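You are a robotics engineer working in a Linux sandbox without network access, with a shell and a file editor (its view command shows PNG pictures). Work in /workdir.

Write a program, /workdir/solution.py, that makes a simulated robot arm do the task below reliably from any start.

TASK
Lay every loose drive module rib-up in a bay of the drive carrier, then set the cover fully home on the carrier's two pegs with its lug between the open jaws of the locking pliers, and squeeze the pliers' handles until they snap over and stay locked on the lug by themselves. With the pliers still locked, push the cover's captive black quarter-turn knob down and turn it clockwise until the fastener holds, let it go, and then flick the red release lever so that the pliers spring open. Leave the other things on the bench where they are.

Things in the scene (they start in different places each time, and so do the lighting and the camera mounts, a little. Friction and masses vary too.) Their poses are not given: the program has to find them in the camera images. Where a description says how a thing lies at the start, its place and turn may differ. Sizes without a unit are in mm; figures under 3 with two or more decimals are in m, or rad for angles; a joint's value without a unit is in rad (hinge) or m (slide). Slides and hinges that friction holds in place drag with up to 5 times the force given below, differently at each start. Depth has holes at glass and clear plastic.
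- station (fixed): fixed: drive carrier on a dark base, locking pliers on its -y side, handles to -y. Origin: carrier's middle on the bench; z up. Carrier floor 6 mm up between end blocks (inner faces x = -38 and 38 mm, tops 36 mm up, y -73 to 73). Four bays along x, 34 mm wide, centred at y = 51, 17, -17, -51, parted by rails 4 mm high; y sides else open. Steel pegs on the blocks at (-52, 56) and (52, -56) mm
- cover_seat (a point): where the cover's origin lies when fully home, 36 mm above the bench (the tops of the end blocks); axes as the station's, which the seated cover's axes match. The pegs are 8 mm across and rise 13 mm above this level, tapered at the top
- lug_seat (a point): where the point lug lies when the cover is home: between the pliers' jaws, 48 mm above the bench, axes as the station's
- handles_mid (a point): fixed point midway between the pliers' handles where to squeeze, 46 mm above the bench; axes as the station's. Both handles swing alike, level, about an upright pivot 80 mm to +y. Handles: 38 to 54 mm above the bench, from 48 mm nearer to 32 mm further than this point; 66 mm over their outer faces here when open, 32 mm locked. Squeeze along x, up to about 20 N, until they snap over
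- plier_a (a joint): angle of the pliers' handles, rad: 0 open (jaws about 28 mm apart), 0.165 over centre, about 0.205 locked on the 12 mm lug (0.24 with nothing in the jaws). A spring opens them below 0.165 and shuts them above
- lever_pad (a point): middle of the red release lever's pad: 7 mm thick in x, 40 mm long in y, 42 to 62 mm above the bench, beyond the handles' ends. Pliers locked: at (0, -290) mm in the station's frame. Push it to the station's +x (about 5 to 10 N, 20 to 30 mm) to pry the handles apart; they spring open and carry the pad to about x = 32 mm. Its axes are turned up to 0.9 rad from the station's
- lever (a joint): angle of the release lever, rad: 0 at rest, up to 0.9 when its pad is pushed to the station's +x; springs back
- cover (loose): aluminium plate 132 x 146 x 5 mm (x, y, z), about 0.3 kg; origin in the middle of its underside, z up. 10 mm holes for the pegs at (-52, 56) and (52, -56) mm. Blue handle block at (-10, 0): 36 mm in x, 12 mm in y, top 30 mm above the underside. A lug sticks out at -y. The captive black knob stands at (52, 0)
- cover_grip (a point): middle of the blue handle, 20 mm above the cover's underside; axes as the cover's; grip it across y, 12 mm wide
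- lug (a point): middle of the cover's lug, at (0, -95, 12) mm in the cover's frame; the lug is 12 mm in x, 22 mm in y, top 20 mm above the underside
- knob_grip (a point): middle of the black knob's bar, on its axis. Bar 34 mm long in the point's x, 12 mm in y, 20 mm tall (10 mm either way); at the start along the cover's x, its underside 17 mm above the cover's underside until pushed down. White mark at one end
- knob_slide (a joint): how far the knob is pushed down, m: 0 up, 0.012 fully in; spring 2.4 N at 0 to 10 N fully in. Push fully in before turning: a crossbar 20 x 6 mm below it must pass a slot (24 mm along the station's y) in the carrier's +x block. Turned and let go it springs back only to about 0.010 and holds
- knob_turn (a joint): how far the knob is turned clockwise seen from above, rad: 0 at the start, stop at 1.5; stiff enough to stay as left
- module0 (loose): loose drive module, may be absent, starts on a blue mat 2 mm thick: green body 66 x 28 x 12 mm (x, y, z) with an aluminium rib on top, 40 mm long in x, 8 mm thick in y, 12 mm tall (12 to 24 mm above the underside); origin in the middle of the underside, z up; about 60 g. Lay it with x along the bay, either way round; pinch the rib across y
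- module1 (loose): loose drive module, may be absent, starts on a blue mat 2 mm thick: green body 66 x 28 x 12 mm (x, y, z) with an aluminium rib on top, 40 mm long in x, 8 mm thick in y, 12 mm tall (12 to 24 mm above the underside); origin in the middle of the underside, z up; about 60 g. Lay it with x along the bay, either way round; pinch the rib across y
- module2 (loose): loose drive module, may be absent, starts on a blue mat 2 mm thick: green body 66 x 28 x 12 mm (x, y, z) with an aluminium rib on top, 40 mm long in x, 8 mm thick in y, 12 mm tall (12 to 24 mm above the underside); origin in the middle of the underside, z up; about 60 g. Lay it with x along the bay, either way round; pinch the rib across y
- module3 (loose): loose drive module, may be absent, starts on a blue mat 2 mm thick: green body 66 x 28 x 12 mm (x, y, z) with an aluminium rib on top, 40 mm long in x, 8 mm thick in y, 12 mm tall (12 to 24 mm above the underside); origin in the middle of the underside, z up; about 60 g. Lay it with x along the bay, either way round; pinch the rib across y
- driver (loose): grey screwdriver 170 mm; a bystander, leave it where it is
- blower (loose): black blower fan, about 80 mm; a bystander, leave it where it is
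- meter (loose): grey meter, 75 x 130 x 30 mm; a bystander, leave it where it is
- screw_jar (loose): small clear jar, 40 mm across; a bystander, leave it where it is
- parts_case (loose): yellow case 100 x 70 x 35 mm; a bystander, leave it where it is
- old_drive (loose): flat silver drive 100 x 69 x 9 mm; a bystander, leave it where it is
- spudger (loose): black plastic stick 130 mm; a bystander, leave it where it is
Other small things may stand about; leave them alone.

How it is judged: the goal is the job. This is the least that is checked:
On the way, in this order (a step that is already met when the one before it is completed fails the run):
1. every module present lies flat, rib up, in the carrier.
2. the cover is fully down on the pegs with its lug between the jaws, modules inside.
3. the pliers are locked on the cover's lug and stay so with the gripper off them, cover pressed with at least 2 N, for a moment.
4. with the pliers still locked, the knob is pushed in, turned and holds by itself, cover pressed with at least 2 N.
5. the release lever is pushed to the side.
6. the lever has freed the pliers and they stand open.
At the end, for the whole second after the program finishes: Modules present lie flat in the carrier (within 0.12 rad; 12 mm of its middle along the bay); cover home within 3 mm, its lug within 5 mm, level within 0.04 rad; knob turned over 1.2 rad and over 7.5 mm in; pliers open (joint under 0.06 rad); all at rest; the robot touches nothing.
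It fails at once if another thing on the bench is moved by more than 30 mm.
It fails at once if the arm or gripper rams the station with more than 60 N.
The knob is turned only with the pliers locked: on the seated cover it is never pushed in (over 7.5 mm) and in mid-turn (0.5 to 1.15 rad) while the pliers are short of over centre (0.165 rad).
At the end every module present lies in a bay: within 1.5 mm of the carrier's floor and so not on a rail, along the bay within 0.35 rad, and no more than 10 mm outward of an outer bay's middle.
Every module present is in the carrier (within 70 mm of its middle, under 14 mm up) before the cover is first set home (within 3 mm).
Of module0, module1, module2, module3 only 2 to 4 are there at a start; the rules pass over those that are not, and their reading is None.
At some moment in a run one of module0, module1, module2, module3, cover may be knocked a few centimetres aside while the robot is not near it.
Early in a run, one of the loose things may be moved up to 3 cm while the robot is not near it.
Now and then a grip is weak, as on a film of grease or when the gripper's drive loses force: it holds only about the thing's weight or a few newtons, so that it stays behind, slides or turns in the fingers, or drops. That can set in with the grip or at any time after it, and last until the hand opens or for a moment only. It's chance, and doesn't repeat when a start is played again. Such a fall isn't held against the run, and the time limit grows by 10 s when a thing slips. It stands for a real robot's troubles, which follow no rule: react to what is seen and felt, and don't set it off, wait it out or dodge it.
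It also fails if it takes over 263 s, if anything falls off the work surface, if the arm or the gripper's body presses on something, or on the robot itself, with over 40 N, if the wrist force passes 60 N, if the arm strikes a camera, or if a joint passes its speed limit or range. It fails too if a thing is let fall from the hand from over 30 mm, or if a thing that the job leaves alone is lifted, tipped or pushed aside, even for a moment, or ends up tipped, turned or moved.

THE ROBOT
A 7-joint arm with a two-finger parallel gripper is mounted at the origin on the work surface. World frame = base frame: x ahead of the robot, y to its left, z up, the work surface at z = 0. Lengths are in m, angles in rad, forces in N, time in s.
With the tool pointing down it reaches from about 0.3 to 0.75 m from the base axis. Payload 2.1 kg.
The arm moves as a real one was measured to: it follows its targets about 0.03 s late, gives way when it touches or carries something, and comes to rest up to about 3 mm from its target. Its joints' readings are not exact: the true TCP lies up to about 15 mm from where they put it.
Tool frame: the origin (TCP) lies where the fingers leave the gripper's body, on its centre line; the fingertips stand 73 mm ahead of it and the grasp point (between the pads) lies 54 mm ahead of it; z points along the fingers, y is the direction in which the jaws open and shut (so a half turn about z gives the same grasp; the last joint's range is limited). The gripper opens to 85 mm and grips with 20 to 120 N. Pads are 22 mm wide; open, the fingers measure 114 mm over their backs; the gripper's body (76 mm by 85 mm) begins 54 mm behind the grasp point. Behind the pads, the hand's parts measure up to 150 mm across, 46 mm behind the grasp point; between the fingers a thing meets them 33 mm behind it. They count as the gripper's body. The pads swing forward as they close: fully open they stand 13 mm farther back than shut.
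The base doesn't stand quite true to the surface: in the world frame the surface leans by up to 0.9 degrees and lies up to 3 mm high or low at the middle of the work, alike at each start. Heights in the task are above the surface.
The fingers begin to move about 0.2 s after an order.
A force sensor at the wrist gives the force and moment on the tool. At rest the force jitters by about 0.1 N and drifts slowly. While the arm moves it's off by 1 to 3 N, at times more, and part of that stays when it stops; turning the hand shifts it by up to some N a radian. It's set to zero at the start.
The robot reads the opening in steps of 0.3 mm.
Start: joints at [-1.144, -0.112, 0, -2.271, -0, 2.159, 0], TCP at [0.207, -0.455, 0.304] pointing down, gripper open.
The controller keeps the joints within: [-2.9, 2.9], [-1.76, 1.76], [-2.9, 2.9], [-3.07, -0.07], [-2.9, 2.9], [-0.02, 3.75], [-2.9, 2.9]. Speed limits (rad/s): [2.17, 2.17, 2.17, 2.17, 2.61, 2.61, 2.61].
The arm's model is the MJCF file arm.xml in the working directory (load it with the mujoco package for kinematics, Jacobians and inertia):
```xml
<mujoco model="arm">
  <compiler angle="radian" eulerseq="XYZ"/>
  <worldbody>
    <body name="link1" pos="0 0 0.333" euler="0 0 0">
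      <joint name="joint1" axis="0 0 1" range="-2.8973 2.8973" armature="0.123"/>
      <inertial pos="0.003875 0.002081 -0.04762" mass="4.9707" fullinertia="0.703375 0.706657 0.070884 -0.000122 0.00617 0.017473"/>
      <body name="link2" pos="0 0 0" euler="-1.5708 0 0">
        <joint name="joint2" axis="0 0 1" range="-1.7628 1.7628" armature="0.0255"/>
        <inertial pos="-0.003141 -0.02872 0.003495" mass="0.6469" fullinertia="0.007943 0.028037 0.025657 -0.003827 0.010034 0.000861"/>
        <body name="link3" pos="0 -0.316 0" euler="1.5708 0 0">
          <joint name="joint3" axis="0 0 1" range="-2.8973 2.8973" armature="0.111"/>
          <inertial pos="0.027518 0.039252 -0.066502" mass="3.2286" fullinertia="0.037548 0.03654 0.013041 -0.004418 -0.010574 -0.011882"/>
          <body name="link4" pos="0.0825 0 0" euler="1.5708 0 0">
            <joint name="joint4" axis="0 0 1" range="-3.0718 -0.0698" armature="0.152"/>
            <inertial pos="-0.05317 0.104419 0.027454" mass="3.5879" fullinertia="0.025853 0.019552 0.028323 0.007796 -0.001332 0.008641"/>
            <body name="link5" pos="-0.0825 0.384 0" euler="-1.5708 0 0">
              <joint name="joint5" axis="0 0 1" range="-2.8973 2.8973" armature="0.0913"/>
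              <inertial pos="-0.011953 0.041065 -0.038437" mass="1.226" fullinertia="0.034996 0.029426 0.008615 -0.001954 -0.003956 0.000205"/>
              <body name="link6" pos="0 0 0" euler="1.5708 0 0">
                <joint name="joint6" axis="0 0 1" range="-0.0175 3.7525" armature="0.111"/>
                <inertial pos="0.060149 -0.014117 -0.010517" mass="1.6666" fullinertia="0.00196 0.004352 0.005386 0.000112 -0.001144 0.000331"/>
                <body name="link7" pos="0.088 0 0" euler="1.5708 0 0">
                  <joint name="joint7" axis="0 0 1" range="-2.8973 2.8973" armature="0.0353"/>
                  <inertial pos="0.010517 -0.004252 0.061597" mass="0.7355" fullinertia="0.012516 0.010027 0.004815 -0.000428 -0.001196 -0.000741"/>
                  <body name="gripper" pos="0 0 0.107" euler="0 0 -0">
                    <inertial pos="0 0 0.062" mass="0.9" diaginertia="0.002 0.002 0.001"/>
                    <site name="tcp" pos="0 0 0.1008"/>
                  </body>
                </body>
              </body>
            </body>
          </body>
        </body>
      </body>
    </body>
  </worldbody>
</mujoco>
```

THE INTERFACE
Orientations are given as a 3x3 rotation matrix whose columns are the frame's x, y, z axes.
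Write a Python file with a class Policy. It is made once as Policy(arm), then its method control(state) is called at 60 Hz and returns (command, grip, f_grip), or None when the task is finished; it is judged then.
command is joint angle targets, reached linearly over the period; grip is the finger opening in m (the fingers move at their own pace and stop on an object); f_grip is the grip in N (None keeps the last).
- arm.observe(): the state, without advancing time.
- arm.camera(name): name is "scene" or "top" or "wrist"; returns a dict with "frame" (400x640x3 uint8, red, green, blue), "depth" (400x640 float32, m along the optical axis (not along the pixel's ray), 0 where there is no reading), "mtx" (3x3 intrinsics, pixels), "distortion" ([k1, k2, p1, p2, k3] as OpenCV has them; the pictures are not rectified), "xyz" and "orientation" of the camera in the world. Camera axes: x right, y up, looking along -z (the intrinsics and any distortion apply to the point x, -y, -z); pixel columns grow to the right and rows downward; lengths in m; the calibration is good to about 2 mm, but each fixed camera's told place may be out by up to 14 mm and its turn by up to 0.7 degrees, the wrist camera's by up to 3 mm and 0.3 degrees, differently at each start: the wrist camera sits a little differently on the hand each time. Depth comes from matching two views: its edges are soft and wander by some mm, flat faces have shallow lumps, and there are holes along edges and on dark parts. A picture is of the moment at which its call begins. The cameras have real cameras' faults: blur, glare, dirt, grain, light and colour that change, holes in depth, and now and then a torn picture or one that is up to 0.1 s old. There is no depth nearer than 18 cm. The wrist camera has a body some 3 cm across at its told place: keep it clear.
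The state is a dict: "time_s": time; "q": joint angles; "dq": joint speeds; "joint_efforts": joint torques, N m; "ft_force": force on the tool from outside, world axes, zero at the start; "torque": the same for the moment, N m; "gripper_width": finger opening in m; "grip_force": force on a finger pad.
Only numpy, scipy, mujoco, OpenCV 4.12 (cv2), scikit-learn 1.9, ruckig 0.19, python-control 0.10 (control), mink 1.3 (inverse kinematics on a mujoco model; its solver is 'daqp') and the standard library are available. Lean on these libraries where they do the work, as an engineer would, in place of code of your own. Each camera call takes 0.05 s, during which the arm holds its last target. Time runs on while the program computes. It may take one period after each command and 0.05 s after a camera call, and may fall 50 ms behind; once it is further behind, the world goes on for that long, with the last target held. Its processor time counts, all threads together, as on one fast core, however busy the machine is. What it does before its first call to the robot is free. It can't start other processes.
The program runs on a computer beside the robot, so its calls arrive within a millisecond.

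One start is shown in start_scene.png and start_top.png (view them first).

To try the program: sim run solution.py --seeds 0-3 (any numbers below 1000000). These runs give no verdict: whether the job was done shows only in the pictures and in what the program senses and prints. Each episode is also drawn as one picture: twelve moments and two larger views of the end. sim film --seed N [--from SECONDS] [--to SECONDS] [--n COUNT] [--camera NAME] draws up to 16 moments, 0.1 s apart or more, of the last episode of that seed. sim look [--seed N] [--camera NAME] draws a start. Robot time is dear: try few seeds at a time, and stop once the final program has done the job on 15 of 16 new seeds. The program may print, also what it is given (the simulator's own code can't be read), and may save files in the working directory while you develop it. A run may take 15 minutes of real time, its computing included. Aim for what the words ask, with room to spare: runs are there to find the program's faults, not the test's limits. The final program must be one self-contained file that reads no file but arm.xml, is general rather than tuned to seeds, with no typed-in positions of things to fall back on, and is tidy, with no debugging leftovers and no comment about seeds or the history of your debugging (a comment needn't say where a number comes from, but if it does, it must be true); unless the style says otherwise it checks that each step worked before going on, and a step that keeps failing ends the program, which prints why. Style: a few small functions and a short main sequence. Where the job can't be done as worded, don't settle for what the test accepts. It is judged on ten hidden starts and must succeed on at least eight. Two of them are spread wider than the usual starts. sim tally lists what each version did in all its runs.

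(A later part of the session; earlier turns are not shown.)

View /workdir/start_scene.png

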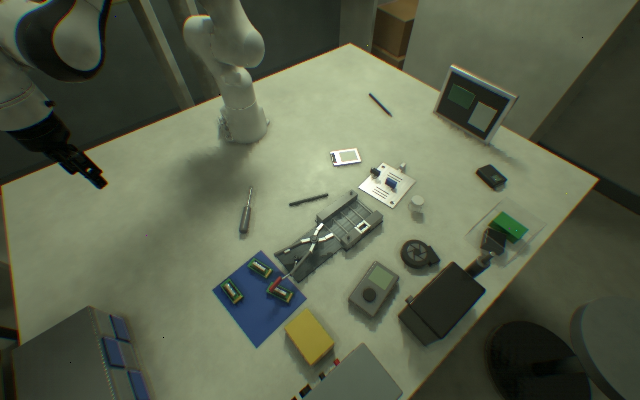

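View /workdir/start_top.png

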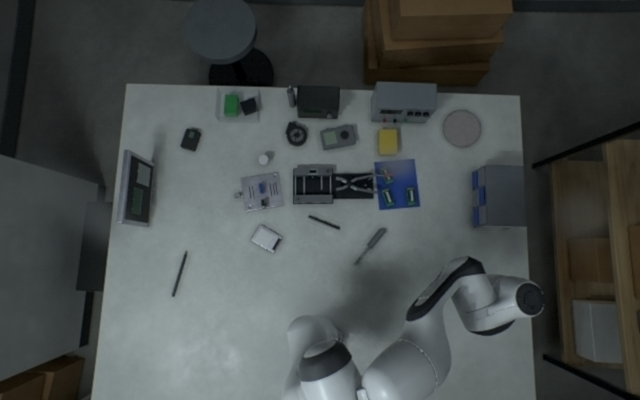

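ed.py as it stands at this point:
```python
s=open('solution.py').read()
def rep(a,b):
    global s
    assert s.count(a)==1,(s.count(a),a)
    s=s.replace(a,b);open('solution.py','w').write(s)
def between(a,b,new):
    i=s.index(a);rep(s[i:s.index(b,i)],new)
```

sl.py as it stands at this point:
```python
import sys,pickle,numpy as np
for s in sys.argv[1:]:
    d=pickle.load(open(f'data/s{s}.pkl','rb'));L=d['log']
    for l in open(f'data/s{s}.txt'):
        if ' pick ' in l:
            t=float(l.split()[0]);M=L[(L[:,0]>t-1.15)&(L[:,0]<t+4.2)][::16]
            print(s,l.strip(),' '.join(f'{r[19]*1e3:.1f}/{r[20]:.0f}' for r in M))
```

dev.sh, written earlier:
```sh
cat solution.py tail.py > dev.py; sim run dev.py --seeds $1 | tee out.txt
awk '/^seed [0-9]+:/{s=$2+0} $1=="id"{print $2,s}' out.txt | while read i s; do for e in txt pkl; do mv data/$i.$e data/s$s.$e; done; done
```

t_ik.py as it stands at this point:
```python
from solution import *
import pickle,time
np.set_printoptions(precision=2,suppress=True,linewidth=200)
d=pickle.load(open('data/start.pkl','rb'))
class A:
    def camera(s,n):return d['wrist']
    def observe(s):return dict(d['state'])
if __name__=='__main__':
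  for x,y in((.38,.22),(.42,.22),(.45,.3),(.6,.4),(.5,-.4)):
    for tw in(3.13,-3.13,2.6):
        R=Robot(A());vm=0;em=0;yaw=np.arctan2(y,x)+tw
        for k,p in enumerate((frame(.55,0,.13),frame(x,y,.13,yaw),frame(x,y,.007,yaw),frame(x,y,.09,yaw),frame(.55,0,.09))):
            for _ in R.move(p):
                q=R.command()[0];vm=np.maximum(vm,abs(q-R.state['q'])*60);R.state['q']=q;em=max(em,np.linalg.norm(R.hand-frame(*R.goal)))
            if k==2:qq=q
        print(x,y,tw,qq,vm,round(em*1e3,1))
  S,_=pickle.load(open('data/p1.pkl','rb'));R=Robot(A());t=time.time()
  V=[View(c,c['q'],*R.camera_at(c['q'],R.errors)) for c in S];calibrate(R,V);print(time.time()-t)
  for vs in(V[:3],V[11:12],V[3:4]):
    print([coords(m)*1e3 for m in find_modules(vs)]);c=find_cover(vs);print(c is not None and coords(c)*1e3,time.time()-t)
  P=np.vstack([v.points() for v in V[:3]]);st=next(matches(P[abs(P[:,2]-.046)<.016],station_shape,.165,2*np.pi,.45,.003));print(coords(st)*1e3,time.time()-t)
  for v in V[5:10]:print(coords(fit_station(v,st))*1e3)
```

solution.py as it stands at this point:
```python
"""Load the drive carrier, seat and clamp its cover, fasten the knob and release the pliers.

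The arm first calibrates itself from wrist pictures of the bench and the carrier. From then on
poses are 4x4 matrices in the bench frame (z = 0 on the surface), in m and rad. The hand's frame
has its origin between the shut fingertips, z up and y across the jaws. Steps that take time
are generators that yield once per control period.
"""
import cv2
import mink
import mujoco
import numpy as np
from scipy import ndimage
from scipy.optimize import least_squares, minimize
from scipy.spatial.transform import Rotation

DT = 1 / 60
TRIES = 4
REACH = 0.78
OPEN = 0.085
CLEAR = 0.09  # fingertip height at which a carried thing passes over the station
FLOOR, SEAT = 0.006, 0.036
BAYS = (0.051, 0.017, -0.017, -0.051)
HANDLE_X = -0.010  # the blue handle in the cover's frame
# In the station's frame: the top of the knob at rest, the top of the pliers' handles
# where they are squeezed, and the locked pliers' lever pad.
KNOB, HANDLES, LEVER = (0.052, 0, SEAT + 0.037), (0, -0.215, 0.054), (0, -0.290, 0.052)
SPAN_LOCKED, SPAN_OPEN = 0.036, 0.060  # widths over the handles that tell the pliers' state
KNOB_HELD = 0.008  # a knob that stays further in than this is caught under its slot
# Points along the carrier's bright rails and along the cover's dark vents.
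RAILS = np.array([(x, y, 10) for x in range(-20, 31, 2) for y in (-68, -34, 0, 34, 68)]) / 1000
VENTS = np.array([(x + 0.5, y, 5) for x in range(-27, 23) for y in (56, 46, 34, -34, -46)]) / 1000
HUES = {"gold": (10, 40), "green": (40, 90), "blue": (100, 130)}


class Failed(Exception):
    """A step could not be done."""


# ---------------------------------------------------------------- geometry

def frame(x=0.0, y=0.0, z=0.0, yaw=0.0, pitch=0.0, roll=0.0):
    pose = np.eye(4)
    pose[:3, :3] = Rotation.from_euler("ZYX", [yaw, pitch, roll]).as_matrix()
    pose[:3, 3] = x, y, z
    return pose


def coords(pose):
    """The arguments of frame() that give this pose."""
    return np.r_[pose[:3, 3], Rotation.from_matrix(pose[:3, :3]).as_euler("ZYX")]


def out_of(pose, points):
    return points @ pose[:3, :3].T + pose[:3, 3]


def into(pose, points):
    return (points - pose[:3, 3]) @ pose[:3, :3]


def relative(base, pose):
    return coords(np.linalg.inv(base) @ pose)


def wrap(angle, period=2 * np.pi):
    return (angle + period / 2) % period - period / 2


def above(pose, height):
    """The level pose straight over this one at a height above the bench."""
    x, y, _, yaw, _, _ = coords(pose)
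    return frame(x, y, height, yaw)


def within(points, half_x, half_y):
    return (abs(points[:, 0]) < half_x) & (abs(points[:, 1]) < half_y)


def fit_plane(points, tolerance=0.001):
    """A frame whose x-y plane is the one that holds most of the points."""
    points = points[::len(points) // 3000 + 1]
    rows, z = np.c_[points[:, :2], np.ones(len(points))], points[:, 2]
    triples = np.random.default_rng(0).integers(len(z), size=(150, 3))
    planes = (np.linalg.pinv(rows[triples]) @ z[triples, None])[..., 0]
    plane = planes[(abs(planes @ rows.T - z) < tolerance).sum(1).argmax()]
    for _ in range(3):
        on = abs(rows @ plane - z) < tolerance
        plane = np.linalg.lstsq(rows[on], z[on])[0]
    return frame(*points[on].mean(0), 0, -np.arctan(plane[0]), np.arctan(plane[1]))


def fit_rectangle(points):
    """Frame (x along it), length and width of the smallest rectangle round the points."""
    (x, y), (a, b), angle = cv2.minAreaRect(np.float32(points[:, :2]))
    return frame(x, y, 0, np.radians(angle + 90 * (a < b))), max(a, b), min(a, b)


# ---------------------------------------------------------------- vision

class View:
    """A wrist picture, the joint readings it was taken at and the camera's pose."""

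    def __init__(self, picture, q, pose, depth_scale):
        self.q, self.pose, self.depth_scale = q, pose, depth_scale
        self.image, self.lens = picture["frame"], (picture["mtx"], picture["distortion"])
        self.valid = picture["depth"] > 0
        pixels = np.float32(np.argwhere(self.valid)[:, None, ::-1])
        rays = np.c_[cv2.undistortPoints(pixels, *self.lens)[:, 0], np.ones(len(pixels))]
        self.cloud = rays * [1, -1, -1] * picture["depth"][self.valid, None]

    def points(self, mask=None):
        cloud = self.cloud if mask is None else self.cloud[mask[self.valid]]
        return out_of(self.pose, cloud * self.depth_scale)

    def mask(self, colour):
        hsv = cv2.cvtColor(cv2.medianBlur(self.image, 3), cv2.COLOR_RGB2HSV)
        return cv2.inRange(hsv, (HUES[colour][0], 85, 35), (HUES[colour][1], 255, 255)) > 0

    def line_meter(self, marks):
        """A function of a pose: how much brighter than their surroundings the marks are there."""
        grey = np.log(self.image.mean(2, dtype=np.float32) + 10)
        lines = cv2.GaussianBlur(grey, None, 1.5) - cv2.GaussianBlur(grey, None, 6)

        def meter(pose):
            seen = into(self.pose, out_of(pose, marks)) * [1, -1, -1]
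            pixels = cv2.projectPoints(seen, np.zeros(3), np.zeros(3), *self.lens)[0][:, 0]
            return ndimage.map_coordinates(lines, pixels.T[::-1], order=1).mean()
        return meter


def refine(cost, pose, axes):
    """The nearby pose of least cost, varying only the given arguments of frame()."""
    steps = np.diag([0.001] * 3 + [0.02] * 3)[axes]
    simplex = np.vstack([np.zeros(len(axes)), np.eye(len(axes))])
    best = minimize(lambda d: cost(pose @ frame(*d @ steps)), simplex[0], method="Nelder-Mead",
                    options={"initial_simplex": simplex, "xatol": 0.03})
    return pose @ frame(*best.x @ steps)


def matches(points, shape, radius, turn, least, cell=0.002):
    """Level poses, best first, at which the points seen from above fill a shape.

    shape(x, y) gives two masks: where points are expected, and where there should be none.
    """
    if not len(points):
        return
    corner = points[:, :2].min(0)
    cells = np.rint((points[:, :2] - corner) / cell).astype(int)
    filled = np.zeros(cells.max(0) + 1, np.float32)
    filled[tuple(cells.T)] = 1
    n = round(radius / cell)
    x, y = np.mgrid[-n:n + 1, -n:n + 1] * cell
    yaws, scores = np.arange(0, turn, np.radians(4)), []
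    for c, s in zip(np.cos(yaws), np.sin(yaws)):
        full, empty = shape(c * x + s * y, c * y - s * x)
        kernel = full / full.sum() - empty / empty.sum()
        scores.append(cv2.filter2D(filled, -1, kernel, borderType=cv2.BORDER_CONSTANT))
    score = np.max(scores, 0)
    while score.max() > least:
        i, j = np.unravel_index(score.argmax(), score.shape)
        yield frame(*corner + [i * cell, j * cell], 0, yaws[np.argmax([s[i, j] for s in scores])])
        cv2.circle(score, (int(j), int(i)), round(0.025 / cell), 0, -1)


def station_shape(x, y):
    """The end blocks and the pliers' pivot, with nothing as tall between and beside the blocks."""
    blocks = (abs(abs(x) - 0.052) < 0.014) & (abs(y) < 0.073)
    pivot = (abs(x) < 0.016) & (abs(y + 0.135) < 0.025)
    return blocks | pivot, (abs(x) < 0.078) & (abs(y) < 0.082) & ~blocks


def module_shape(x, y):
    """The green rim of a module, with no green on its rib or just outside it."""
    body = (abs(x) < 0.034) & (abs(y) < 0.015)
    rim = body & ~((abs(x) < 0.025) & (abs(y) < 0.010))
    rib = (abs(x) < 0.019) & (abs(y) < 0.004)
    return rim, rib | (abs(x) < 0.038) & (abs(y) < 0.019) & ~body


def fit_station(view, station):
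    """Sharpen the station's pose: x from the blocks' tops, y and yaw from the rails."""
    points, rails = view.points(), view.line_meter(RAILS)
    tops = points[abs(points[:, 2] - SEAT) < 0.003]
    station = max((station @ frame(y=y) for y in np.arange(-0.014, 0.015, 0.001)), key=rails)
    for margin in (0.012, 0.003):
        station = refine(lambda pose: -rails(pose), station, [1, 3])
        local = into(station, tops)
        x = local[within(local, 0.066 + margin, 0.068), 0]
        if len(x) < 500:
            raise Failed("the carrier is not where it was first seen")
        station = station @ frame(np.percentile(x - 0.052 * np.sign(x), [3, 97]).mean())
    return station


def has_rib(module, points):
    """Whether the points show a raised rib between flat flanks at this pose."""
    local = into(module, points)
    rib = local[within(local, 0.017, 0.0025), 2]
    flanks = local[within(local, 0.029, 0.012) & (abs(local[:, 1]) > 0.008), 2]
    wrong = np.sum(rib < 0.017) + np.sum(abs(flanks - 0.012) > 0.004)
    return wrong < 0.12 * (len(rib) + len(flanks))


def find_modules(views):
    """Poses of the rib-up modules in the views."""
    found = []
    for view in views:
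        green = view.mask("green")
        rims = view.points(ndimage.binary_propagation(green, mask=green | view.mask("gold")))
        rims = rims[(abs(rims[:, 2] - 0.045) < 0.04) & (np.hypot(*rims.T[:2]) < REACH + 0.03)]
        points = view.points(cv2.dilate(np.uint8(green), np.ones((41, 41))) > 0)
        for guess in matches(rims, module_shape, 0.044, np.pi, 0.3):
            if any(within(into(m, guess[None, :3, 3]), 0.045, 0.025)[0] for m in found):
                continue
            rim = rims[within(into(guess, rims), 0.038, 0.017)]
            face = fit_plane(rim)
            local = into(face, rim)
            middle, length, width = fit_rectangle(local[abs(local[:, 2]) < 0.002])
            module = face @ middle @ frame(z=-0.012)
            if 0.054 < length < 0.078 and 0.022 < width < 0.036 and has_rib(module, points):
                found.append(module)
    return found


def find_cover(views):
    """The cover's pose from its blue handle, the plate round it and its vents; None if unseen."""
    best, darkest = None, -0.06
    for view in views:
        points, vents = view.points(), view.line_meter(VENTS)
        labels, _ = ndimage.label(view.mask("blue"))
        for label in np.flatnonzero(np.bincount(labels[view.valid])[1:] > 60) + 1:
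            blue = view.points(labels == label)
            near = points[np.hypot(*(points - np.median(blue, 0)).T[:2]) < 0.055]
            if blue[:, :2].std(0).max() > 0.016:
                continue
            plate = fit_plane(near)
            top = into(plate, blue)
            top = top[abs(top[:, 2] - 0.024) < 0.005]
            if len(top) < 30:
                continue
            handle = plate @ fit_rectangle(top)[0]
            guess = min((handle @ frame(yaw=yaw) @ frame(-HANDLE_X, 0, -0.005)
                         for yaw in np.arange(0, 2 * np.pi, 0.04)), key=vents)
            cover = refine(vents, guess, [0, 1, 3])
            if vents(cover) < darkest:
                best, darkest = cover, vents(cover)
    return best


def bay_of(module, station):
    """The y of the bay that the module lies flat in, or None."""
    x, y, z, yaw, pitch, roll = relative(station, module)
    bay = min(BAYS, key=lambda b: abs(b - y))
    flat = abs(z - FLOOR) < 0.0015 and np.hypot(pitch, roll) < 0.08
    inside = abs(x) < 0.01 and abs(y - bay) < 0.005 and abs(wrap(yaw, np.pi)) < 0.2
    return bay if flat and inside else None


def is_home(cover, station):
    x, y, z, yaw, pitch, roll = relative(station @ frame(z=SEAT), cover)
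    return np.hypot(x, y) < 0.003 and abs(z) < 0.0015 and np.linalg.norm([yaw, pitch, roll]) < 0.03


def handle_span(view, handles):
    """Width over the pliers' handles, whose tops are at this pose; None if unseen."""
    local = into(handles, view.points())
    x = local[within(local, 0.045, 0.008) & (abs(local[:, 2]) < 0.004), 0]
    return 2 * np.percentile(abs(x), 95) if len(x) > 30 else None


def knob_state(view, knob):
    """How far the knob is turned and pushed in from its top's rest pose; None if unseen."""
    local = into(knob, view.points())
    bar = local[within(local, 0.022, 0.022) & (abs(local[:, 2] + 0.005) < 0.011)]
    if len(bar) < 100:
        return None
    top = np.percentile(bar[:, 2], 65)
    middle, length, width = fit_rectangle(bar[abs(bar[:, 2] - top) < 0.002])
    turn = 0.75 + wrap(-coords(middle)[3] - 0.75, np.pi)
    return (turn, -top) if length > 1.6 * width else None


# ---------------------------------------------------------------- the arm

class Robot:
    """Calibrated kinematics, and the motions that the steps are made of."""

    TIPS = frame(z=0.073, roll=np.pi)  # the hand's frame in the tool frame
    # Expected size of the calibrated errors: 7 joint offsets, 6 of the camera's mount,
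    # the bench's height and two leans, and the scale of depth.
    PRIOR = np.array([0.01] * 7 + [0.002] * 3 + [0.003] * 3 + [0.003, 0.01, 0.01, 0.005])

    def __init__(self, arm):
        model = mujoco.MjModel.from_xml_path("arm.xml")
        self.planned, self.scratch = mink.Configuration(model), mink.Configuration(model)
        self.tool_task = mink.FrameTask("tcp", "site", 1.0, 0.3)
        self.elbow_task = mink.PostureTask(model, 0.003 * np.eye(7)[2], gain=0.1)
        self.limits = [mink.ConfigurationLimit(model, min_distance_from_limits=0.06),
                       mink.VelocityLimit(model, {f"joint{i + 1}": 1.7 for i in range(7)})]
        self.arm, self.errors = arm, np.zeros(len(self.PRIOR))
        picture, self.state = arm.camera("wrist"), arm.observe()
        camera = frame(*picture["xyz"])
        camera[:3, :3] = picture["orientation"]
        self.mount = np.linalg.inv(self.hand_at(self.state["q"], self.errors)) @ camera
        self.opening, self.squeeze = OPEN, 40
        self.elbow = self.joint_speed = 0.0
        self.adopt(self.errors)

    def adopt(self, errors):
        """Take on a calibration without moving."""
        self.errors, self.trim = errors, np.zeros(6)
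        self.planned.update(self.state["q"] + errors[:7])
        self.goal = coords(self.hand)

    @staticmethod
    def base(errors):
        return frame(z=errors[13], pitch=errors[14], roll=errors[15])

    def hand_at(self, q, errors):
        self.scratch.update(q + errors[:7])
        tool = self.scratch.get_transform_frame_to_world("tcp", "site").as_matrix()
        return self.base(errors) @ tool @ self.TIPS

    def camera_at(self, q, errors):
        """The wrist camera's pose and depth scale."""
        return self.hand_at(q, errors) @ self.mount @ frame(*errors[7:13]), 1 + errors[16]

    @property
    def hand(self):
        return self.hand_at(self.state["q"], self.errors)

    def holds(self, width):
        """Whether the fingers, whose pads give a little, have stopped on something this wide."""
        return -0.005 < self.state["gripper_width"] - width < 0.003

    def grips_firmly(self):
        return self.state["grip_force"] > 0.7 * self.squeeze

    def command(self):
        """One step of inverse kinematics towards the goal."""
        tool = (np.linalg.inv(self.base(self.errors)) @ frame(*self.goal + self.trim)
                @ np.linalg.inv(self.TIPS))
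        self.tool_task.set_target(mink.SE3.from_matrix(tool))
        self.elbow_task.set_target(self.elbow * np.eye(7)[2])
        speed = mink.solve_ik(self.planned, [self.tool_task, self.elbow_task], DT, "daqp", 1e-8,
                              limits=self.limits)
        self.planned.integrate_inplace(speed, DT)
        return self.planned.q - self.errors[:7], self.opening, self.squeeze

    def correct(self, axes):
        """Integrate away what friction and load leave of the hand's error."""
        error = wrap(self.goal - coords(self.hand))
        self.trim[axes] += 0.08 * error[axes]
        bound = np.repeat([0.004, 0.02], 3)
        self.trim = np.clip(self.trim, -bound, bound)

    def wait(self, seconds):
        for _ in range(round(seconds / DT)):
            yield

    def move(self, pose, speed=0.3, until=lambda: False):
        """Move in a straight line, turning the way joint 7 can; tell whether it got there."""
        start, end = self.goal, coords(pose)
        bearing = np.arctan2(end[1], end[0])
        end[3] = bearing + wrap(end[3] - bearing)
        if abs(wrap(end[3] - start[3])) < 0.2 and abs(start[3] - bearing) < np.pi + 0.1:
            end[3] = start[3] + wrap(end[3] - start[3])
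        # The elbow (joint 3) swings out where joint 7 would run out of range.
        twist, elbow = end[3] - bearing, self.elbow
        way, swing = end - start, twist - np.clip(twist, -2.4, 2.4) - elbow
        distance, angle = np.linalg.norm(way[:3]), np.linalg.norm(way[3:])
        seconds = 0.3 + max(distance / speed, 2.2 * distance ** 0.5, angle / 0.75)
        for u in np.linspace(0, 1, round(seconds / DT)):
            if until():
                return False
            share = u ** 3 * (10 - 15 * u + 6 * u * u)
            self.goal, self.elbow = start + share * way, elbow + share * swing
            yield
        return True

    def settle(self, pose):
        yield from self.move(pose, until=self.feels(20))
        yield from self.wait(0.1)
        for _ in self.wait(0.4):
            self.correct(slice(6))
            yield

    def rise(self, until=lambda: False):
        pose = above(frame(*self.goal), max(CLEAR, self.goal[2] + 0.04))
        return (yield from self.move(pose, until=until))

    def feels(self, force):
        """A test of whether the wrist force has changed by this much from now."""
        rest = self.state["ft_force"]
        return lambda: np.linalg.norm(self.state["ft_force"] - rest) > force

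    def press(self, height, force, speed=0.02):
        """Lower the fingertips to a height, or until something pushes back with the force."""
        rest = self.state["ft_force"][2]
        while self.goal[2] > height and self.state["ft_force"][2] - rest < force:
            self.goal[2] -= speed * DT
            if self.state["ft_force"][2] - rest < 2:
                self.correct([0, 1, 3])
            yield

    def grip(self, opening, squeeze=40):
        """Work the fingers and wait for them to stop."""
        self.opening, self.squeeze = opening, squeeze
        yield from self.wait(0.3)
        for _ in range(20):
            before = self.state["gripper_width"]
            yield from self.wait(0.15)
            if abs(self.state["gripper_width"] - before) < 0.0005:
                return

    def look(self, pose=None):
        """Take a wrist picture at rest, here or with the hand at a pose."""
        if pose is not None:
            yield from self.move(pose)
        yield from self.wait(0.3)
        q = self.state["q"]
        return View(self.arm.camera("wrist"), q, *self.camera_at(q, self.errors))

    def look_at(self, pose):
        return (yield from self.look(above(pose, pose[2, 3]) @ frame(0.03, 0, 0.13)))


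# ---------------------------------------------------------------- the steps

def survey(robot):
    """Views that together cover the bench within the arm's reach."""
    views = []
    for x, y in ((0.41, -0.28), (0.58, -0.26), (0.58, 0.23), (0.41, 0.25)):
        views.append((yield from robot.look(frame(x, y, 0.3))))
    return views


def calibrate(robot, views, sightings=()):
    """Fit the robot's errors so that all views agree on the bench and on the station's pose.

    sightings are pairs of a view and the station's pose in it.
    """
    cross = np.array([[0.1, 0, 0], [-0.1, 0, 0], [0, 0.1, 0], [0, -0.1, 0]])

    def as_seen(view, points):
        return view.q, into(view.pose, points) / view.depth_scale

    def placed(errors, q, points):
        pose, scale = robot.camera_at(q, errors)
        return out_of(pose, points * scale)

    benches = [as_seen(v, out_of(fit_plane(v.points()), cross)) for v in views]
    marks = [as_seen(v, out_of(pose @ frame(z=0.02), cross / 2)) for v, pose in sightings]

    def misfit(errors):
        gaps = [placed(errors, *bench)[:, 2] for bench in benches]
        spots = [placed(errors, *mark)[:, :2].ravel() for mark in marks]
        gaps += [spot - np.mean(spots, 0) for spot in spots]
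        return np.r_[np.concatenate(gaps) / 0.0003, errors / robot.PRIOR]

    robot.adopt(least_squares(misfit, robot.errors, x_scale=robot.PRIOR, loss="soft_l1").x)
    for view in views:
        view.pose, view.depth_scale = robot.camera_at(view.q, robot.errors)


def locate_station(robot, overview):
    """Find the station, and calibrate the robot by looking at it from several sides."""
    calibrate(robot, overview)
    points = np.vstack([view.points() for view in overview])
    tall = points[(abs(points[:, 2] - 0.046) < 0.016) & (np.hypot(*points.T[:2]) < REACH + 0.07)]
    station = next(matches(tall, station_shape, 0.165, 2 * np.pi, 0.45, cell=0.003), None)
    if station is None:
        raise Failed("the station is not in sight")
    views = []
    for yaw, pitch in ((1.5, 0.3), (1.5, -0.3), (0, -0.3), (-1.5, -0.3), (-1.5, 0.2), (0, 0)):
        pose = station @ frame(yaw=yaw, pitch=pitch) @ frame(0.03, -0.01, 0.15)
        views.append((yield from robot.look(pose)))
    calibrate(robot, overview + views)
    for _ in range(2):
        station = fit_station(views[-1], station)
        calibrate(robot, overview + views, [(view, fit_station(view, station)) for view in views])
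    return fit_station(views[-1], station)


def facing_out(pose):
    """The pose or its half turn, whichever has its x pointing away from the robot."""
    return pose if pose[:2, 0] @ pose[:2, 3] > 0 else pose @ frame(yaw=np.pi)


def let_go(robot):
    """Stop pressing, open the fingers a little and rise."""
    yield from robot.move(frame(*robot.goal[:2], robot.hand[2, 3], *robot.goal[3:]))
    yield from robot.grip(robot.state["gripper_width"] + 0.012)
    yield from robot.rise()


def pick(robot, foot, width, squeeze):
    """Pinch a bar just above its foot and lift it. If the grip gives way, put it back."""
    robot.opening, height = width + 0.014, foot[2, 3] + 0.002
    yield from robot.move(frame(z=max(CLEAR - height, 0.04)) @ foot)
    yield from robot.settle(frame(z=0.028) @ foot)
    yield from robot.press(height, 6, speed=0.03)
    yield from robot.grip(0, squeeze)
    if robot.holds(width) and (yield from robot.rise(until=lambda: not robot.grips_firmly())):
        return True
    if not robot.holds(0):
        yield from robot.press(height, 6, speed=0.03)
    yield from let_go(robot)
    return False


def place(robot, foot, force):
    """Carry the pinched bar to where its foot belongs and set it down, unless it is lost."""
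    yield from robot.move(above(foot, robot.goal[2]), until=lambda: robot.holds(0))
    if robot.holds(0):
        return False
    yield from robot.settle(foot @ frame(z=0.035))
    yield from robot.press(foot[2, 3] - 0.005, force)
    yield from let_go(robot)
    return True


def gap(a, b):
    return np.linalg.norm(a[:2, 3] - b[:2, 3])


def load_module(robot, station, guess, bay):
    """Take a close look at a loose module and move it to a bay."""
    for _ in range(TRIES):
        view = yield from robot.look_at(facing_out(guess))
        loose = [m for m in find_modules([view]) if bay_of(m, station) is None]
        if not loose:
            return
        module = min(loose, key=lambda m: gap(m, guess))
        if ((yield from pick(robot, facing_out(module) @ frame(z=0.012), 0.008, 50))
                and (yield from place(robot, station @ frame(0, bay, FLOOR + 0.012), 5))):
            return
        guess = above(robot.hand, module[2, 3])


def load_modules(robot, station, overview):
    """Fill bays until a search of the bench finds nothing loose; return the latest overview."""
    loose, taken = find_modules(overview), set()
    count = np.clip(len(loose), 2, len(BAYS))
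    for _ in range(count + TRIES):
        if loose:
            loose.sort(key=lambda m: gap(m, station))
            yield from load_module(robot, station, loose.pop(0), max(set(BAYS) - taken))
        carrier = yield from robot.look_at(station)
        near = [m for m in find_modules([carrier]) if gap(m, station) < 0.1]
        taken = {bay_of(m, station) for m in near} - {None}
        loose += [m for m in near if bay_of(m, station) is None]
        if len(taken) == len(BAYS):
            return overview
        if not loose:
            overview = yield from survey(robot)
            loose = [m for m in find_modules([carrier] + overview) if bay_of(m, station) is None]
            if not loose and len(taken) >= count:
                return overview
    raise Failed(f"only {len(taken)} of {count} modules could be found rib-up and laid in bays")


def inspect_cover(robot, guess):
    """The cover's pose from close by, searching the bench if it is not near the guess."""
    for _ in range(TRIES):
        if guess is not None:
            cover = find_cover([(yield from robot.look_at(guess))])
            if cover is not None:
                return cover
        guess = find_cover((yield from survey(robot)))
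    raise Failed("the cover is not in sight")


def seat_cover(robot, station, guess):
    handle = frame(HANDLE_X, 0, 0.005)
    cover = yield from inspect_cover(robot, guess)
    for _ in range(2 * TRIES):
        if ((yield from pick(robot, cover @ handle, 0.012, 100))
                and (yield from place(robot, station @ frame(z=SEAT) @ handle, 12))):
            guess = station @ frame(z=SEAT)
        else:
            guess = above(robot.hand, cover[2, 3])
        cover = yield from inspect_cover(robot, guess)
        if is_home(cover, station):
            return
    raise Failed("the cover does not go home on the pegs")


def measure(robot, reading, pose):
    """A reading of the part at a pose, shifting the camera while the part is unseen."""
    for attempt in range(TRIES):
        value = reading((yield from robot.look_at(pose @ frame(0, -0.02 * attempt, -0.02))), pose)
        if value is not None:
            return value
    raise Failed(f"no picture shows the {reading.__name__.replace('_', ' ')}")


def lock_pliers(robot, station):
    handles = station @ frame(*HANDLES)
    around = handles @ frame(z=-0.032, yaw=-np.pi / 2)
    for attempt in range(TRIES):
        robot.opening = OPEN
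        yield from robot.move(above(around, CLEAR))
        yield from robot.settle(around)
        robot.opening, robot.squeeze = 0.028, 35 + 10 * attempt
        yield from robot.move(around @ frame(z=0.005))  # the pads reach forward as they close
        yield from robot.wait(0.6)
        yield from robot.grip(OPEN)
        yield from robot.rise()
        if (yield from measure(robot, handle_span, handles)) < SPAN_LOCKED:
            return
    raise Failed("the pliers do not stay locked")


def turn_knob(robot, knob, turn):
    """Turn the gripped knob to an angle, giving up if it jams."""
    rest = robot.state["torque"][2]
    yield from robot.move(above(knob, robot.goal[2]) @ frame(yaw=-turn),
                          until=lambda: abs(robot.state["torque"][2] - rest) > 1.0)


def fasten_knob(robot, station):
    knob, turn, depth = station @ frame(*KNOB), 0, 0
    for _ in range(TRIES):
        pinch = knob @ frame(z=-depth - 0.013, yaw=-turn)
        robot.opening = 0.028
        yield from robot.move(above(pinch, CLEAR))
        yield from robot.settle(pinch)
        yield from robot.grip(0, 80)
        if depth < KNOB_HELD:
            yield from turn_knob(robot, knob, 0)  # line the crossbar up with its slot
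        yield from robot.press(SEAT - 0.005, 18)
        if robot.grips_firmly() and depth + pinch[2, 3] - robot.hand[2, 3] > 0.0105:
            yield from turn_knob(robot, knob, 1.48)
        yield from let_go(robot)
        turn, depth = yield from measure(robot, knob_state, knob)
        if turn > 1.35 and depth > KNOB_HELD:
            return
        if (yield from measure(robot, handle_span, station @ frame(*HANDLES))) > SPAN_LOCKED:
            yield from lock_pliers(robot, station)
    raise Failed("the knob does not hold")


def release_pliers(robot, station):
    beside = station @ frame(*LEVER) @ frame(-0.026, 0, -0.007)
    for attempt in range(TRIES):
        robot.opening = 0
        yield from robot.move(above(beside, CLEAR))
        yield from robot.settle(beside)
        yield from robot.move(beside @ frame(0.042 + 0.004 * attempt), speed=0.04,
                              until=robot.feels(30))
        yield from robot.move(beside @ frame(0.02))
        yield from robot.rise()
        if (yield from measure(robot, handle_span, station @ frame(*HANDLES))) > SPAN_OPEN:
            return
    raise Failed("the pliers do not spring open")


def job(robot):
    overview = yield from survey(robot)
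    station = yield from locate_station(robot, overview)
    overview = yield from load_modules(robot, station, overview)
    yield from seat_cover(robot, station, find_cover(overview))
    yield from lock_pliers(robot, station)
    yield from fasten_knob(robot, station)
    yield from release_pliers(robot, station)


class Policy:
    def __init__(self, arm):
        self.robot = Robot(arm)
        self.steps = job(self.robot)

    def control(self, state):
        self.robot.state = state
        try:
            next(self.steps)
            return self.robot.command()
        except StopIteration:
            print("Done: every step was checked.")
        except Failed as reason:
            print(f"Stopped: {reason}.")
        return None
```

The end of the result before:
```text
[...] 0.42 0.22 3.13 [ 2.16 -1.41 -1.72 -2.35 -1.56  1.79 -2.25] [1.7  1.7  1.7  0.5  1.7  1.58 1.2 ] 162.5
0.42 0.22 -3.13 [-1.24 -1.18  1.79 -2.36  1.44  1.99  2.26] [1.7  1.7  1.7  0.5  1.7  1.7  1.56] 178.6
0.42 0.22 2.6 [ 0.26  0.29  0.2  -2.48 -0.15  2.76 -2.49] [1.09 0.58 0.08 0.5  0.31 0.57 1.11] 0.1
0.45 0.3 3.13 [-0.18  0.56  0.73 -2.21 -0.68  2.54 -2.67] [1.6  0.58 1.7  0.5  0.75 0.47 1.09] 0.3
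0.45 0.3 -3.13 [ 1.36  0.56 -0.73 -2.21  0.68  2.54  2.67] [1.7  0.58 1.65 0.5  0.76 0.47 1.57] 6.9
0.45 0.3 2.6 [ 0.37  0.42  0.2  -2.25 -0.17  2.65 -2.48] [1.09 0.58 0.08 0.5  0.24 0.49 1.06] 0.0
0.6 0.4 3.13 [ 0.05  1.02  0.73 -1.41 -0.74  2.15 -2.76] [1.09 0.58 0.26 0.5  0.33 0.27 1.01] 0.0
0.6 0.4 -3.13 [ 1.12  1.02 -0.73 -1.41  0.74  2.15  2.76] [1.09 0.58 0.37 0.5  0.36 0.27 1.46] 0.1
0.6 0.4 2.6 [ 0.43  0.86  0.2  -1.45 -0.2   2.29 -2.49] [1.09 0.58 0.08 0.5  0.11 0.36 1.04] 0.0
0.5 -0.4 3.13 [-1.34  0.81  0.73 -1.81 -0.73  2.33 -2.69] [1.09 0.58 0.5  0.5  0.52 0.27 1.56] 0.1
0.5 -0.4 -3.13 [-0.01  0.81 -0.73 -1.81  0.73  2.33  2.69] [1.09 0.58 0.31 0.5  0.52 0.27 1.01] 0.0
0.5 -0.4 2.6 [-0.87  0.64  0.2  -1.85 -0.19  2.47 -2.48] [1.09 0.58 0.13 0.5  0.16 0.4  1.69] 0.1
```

```bash
cd /workdir; python - <<'E'
from ed import *
between("        if abs(wrap(end[3] - start[3]))","        distance, angle","        way = end - start\n")
between("            share = u","            yield\n        return True","            self.goal = start + way * u ** 3 * (10 - 15 * u + 6 * u * u)\n")
rep("        self.elbow = self.joint_speed = 0.0\n","")
rep("        self.elbow_task.set_target(self.elbow * np.eye(7)[2])\n","")
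rep("gain=0.1)\n","gain=0.1)\n        self.elbow_task.set_target(np.zeros(7))\n")
rep("robot.look_at(guess))])","robot.look_at(facing_out(guess)))])")
between("def seat_cover","def measure",'''def cover_move(cover, station):
    """Where to pinch the cover's handle and where to put it.

    A cover that lies beyond the range of joint 7 is first turned a little where it is.
    """
    handle = frame(HANDLE_X, 0, 0.005)
    x, y, _, yaw, _, _ = coords(cover)
    twist = wrap(yaw - np.arctan2(y, x))
    if abs(twist) < 2.7:
        return cover @ handle, station @ frame(z=SEAT) @ handle
    handle = handle @ frame(yaw=np.pi)
    return cover @ handle, cover @ frame(yaw=2.55 * np.sign(twist) - twist) @ handle


def seat_cover(robot, station, guess):
    cover = yield from inspect_cover(robot, guess)
    for _ in range(2 * TRIES):
        source, target = cover_move(cover, station)
        if (yield from pick(robot, source, 0.012, 100)):
            yield from place(robot, target, 12)
        cover = yield from inspect_cover(robot, above(robot.hand, SEAT / 2))
        if is_home(cover, station):
            return
    raise Failed("the cover does not go home on the pegs")


''')
E
sed -i 's/(3.13,-3.13,2.6)/(2.7,-2.7)/' t_ik.py; python t_ik.py | head -10
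cat > sm.sh <<'E'
for s in "$@"; do echo "== $s"; grep -e locate -e 'pick F' -e 'place F' -e find_cover -e span -e knob data/s$s.txt | sed 's/np.float64//g; s/\(\.[0-9]\{4\}\)[0-9]*/\1/g; s/  */ /g' | tr '\n' ';'; echo; done
E
bash dev.sh 5-10 | grep -v -e drawn -e printed -e ' id '; bash sm.sh 5 6 7 8 9 10; python sl.py 5 6 7 8 9 10 | grep -E '/([0-9]|[12][0-9]|3[0-4]) '
```

```text
0.38 0.22 2.7 [ 0.52  0.22 -0.   -2.59 -0.    2.81 -2.7 ] [1.09 0.61 0.   0.5  0.   0.63 1.1 ] 0.0
0.38 0.22 -2.7 [ 0.52  0.22  0.   -2.59 -0.    2.81  2.7 ] [1.09 0.61 0.   0.5  0.   0.63 1.59] 0.0
0.42 0.22 2.7 [ 0.48  0.28  0.   -2.48 -0.    2.76 -2.7 ] [1.09 0.58 0.   0.5  0.   0.58 1.11] 0.0
0.42 0.22 -2.7 [ 0.48  0.28  0.   -2.48 -0.    2.76  2.7 ] [1.09 0.58 0.   0.5  0.   0.58 1.57] 0.0
0.45 0.3 2.7 [ 0.59  0.41  0.   -2.25 -0.    2.66 -2.7 ] [1.09 0.58 0.   0.5  0.   0.5  1.08] 0.0
0.45 0.3 -2.7 [ 0.59  0.41  0.   -2.25 -0.    2.66  2.7 ] [1.09 0.58 0.   0.5  0.   0.5  1.64] 0.0
0.6 0.4 2.7 [ 0.59  0.85  0.   -1.45 -0.    2.3  -2.7 ] [1.09 0.58 0.   0.5  0.   0.36 1.08] 0.0
0.6 0.4 -2.7 [ 0.59  0.85 -0.   -1.45 -0.    2.3   2.7 ] [1.09 0.58 0.   0.54 0.   0.36 1.64] 0.1
0.5 -0.4 2.7 [-0.67  0.63  0.   -1.86 -0.    2.48 -2.7 ] [1.09 0.58 0.06 0.5  0.02 0.41 1.7 ] 0.1
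0.5 -0.4 -2.7 [-0.67  0.63 -0.   -1.86 -0.    2.48  2.7 ] [1.09 0.58 0.   0.5  0.   0.41 1.05] 0.0
seed 5: ran (119.2 s, 1.35 s of it while the program computed)
  peaks (forces smoothed over 0.04 s; joint_speed as a share of its limit): {'wrist_N': 18.87, 'joint_speed': 0.81}
    Done: every step was checked.
seed 6: ran (114.01 s, 1.38 s of it while the program computed)
  peaks (forces smoothed over 0.04 s; joint_speed as a share of its limit): {'wrist_N': 18.9, 'joint_speed': 0.65}
    Done: every step was checked.
seed 7: ran (121.01 s, 1.48 s of it while the program computed)
  peaks (forces smoothed over 0.04 s; joint_speed as a share of its limit): {'wrist_N': 19.12, 'joint_speed': 0.66}
    Done: every step was checked.
seed 8: ran (130.09 s, 1.44 s of it while the program computed)
  peaks (forces smoothed over 0.04 s; joint_speed as a share of its limit): {'wrist_N': 19.48, 'joint_speed': 0.67}
    Done: every step was checked.
seed 9: ran (106.48 s, 1.27 s of it while the program computed)
  peaks (forces smoothed over 0.04 s; joint_speed as a share of its limit): {'wrist_N': 19.88, 'joint_speed': 0.65}
    Done: every step was checked.
seed 10: ran (106.86 s, 1.19 s of it while the program computed)
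  peaks (forces smoothed over 0.04 s; joint_speed as a share of its limit): {'wrist_N': 19.02, 'joint_speed': 0.66}
    Done: every step was checked.
6 run
== 5
21.3 locate_station [481.3 169.9 0. -67.5 0. 0. ];75.4 find_cover [ 86.4 -485.8 -0.2 -896.4 -3.9 -4.3];78.0 find_cover [ 100. -511.9 0.1 -884.3 -2.7 -0.6];90.5 find_cover [-0.5 0. 35.8 -3.1 -0.3 -0.2];99.8 handle_span 0.0293;110.9 knob_state ((1.4985), (0.0098));117.8 handle_span 0.0649;
== 6
21.3 locate_station [593.7 123.7 0. -39.6 0. 0. ];69.6 find_cover [ -96.3 -463.7 -0.2 -1281.4 -3.1 4. ];72.6 find_cover [ -96.6 -463.7 -0. -1281.4 -0.5 1.5];85.2 find_cover [-0.4 0.1 35.9 -0.9 0.4 -0.1];94.5 handle_span 0.0307;105.7 knob_state ((1.5272), (0.0098));112.7 handle_span 0.0661;
== 7
21.3 locate_station [520.3 77.1 0. -82.3 0. 0. ];58.7 find_cover [ 27.9 288.2 -0.3 -1892.9 1.5 -4. ];61.2 find_cover [ 27.5 288.3 -0. -1891.1 3.1 0. ];70.5 pick False;75.3 find_cover [ 28.2 288.3 -0.1 -1890.3 1.9 -2.1];92.2 find_cover [ 1.2 0. 35.9 0. -1.6 0.5];101.6 handle_span 0.0299;112.7 knob_state ((1.5037), (0.0098));119.7 handle_span 0.0652;
== 8
21.5 locate_station [511.1 38.3 0. 77.8 0. 0. ];70.3 find_cover [ -60.8 -408.1 -0.1 2231.7 1.4 -1.3];73.5 find_cover [ -61.4 -408. 0.2 2233.2 0.8 -1.2];84.9 find_cover [ -61.2 -407.4 0.2 1809. 0.7 -0.9];101.3 find_cover [ 1.3 0. 35.9 3.2 -1.3 1.2];110.7 handle_span 0.0297;121.8 knob_state ((1.4995), (0.0098));128.7 handle_span 0.0646;
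== 9
21.5 locate_station [580.6 135.9 0. 82.4 0. 0. ];56.9 find_cover [ -170.4 -390.8 -0.1 -2797.5 -4.1 -1.5];59.5 find_cover [ -170.3 -390.7 -0.1 -2797.3 -0.6 2. ];77.7 find_cover [ 1.5 0.1 35.9 -1.9 -0.5 -0.2];87.0 handle_span 0.0311;98.2 knob_state ((1.4626), (0.0097));105.1 handle_span 0.0657;
== 10
21.2 locate_station [ 484.7 71.6 0. -105.3 0. 0. ];43.7 pick False;64.4 find_cover [-46.4 272.7 -0.3 658.6 -0.2 -0.8];66.3 find_cover [-47. 272.6 -0. 660.7 -1. 2.2];78.1 find_cover [-0.6 0. 35.9 -3.1 0.2 1.9];87.5 handle_span 0.0312;98.6 knob_state ((1.4925), (0.0098));105.5 handle_span 0.0664;
7 70.5 pick False 23.8/0 23.8/0 23.8/0 23.8/0 23.8/0 23.8/0 23.8/0 23.8/0 23.8/0 23.8/0 23.8/0 23.8/0 23.8/0 23.8/0 23.8/0 23.8/0 23.8/0 23.8/0 23.8/0 23.8/0 23.8/0
10 43.7 pick False 11.3/0 19.8/0 19.8/0 19.8/0 19.8/0 19.8/0 19.8/0 19.8/0 19.8/0 19.8/0 22.1/0 22.1/0 22.1/0 22.1/0 22.1/0 22.1/0 22.1/0 22.1/0 22.1/0 22.1/0
```

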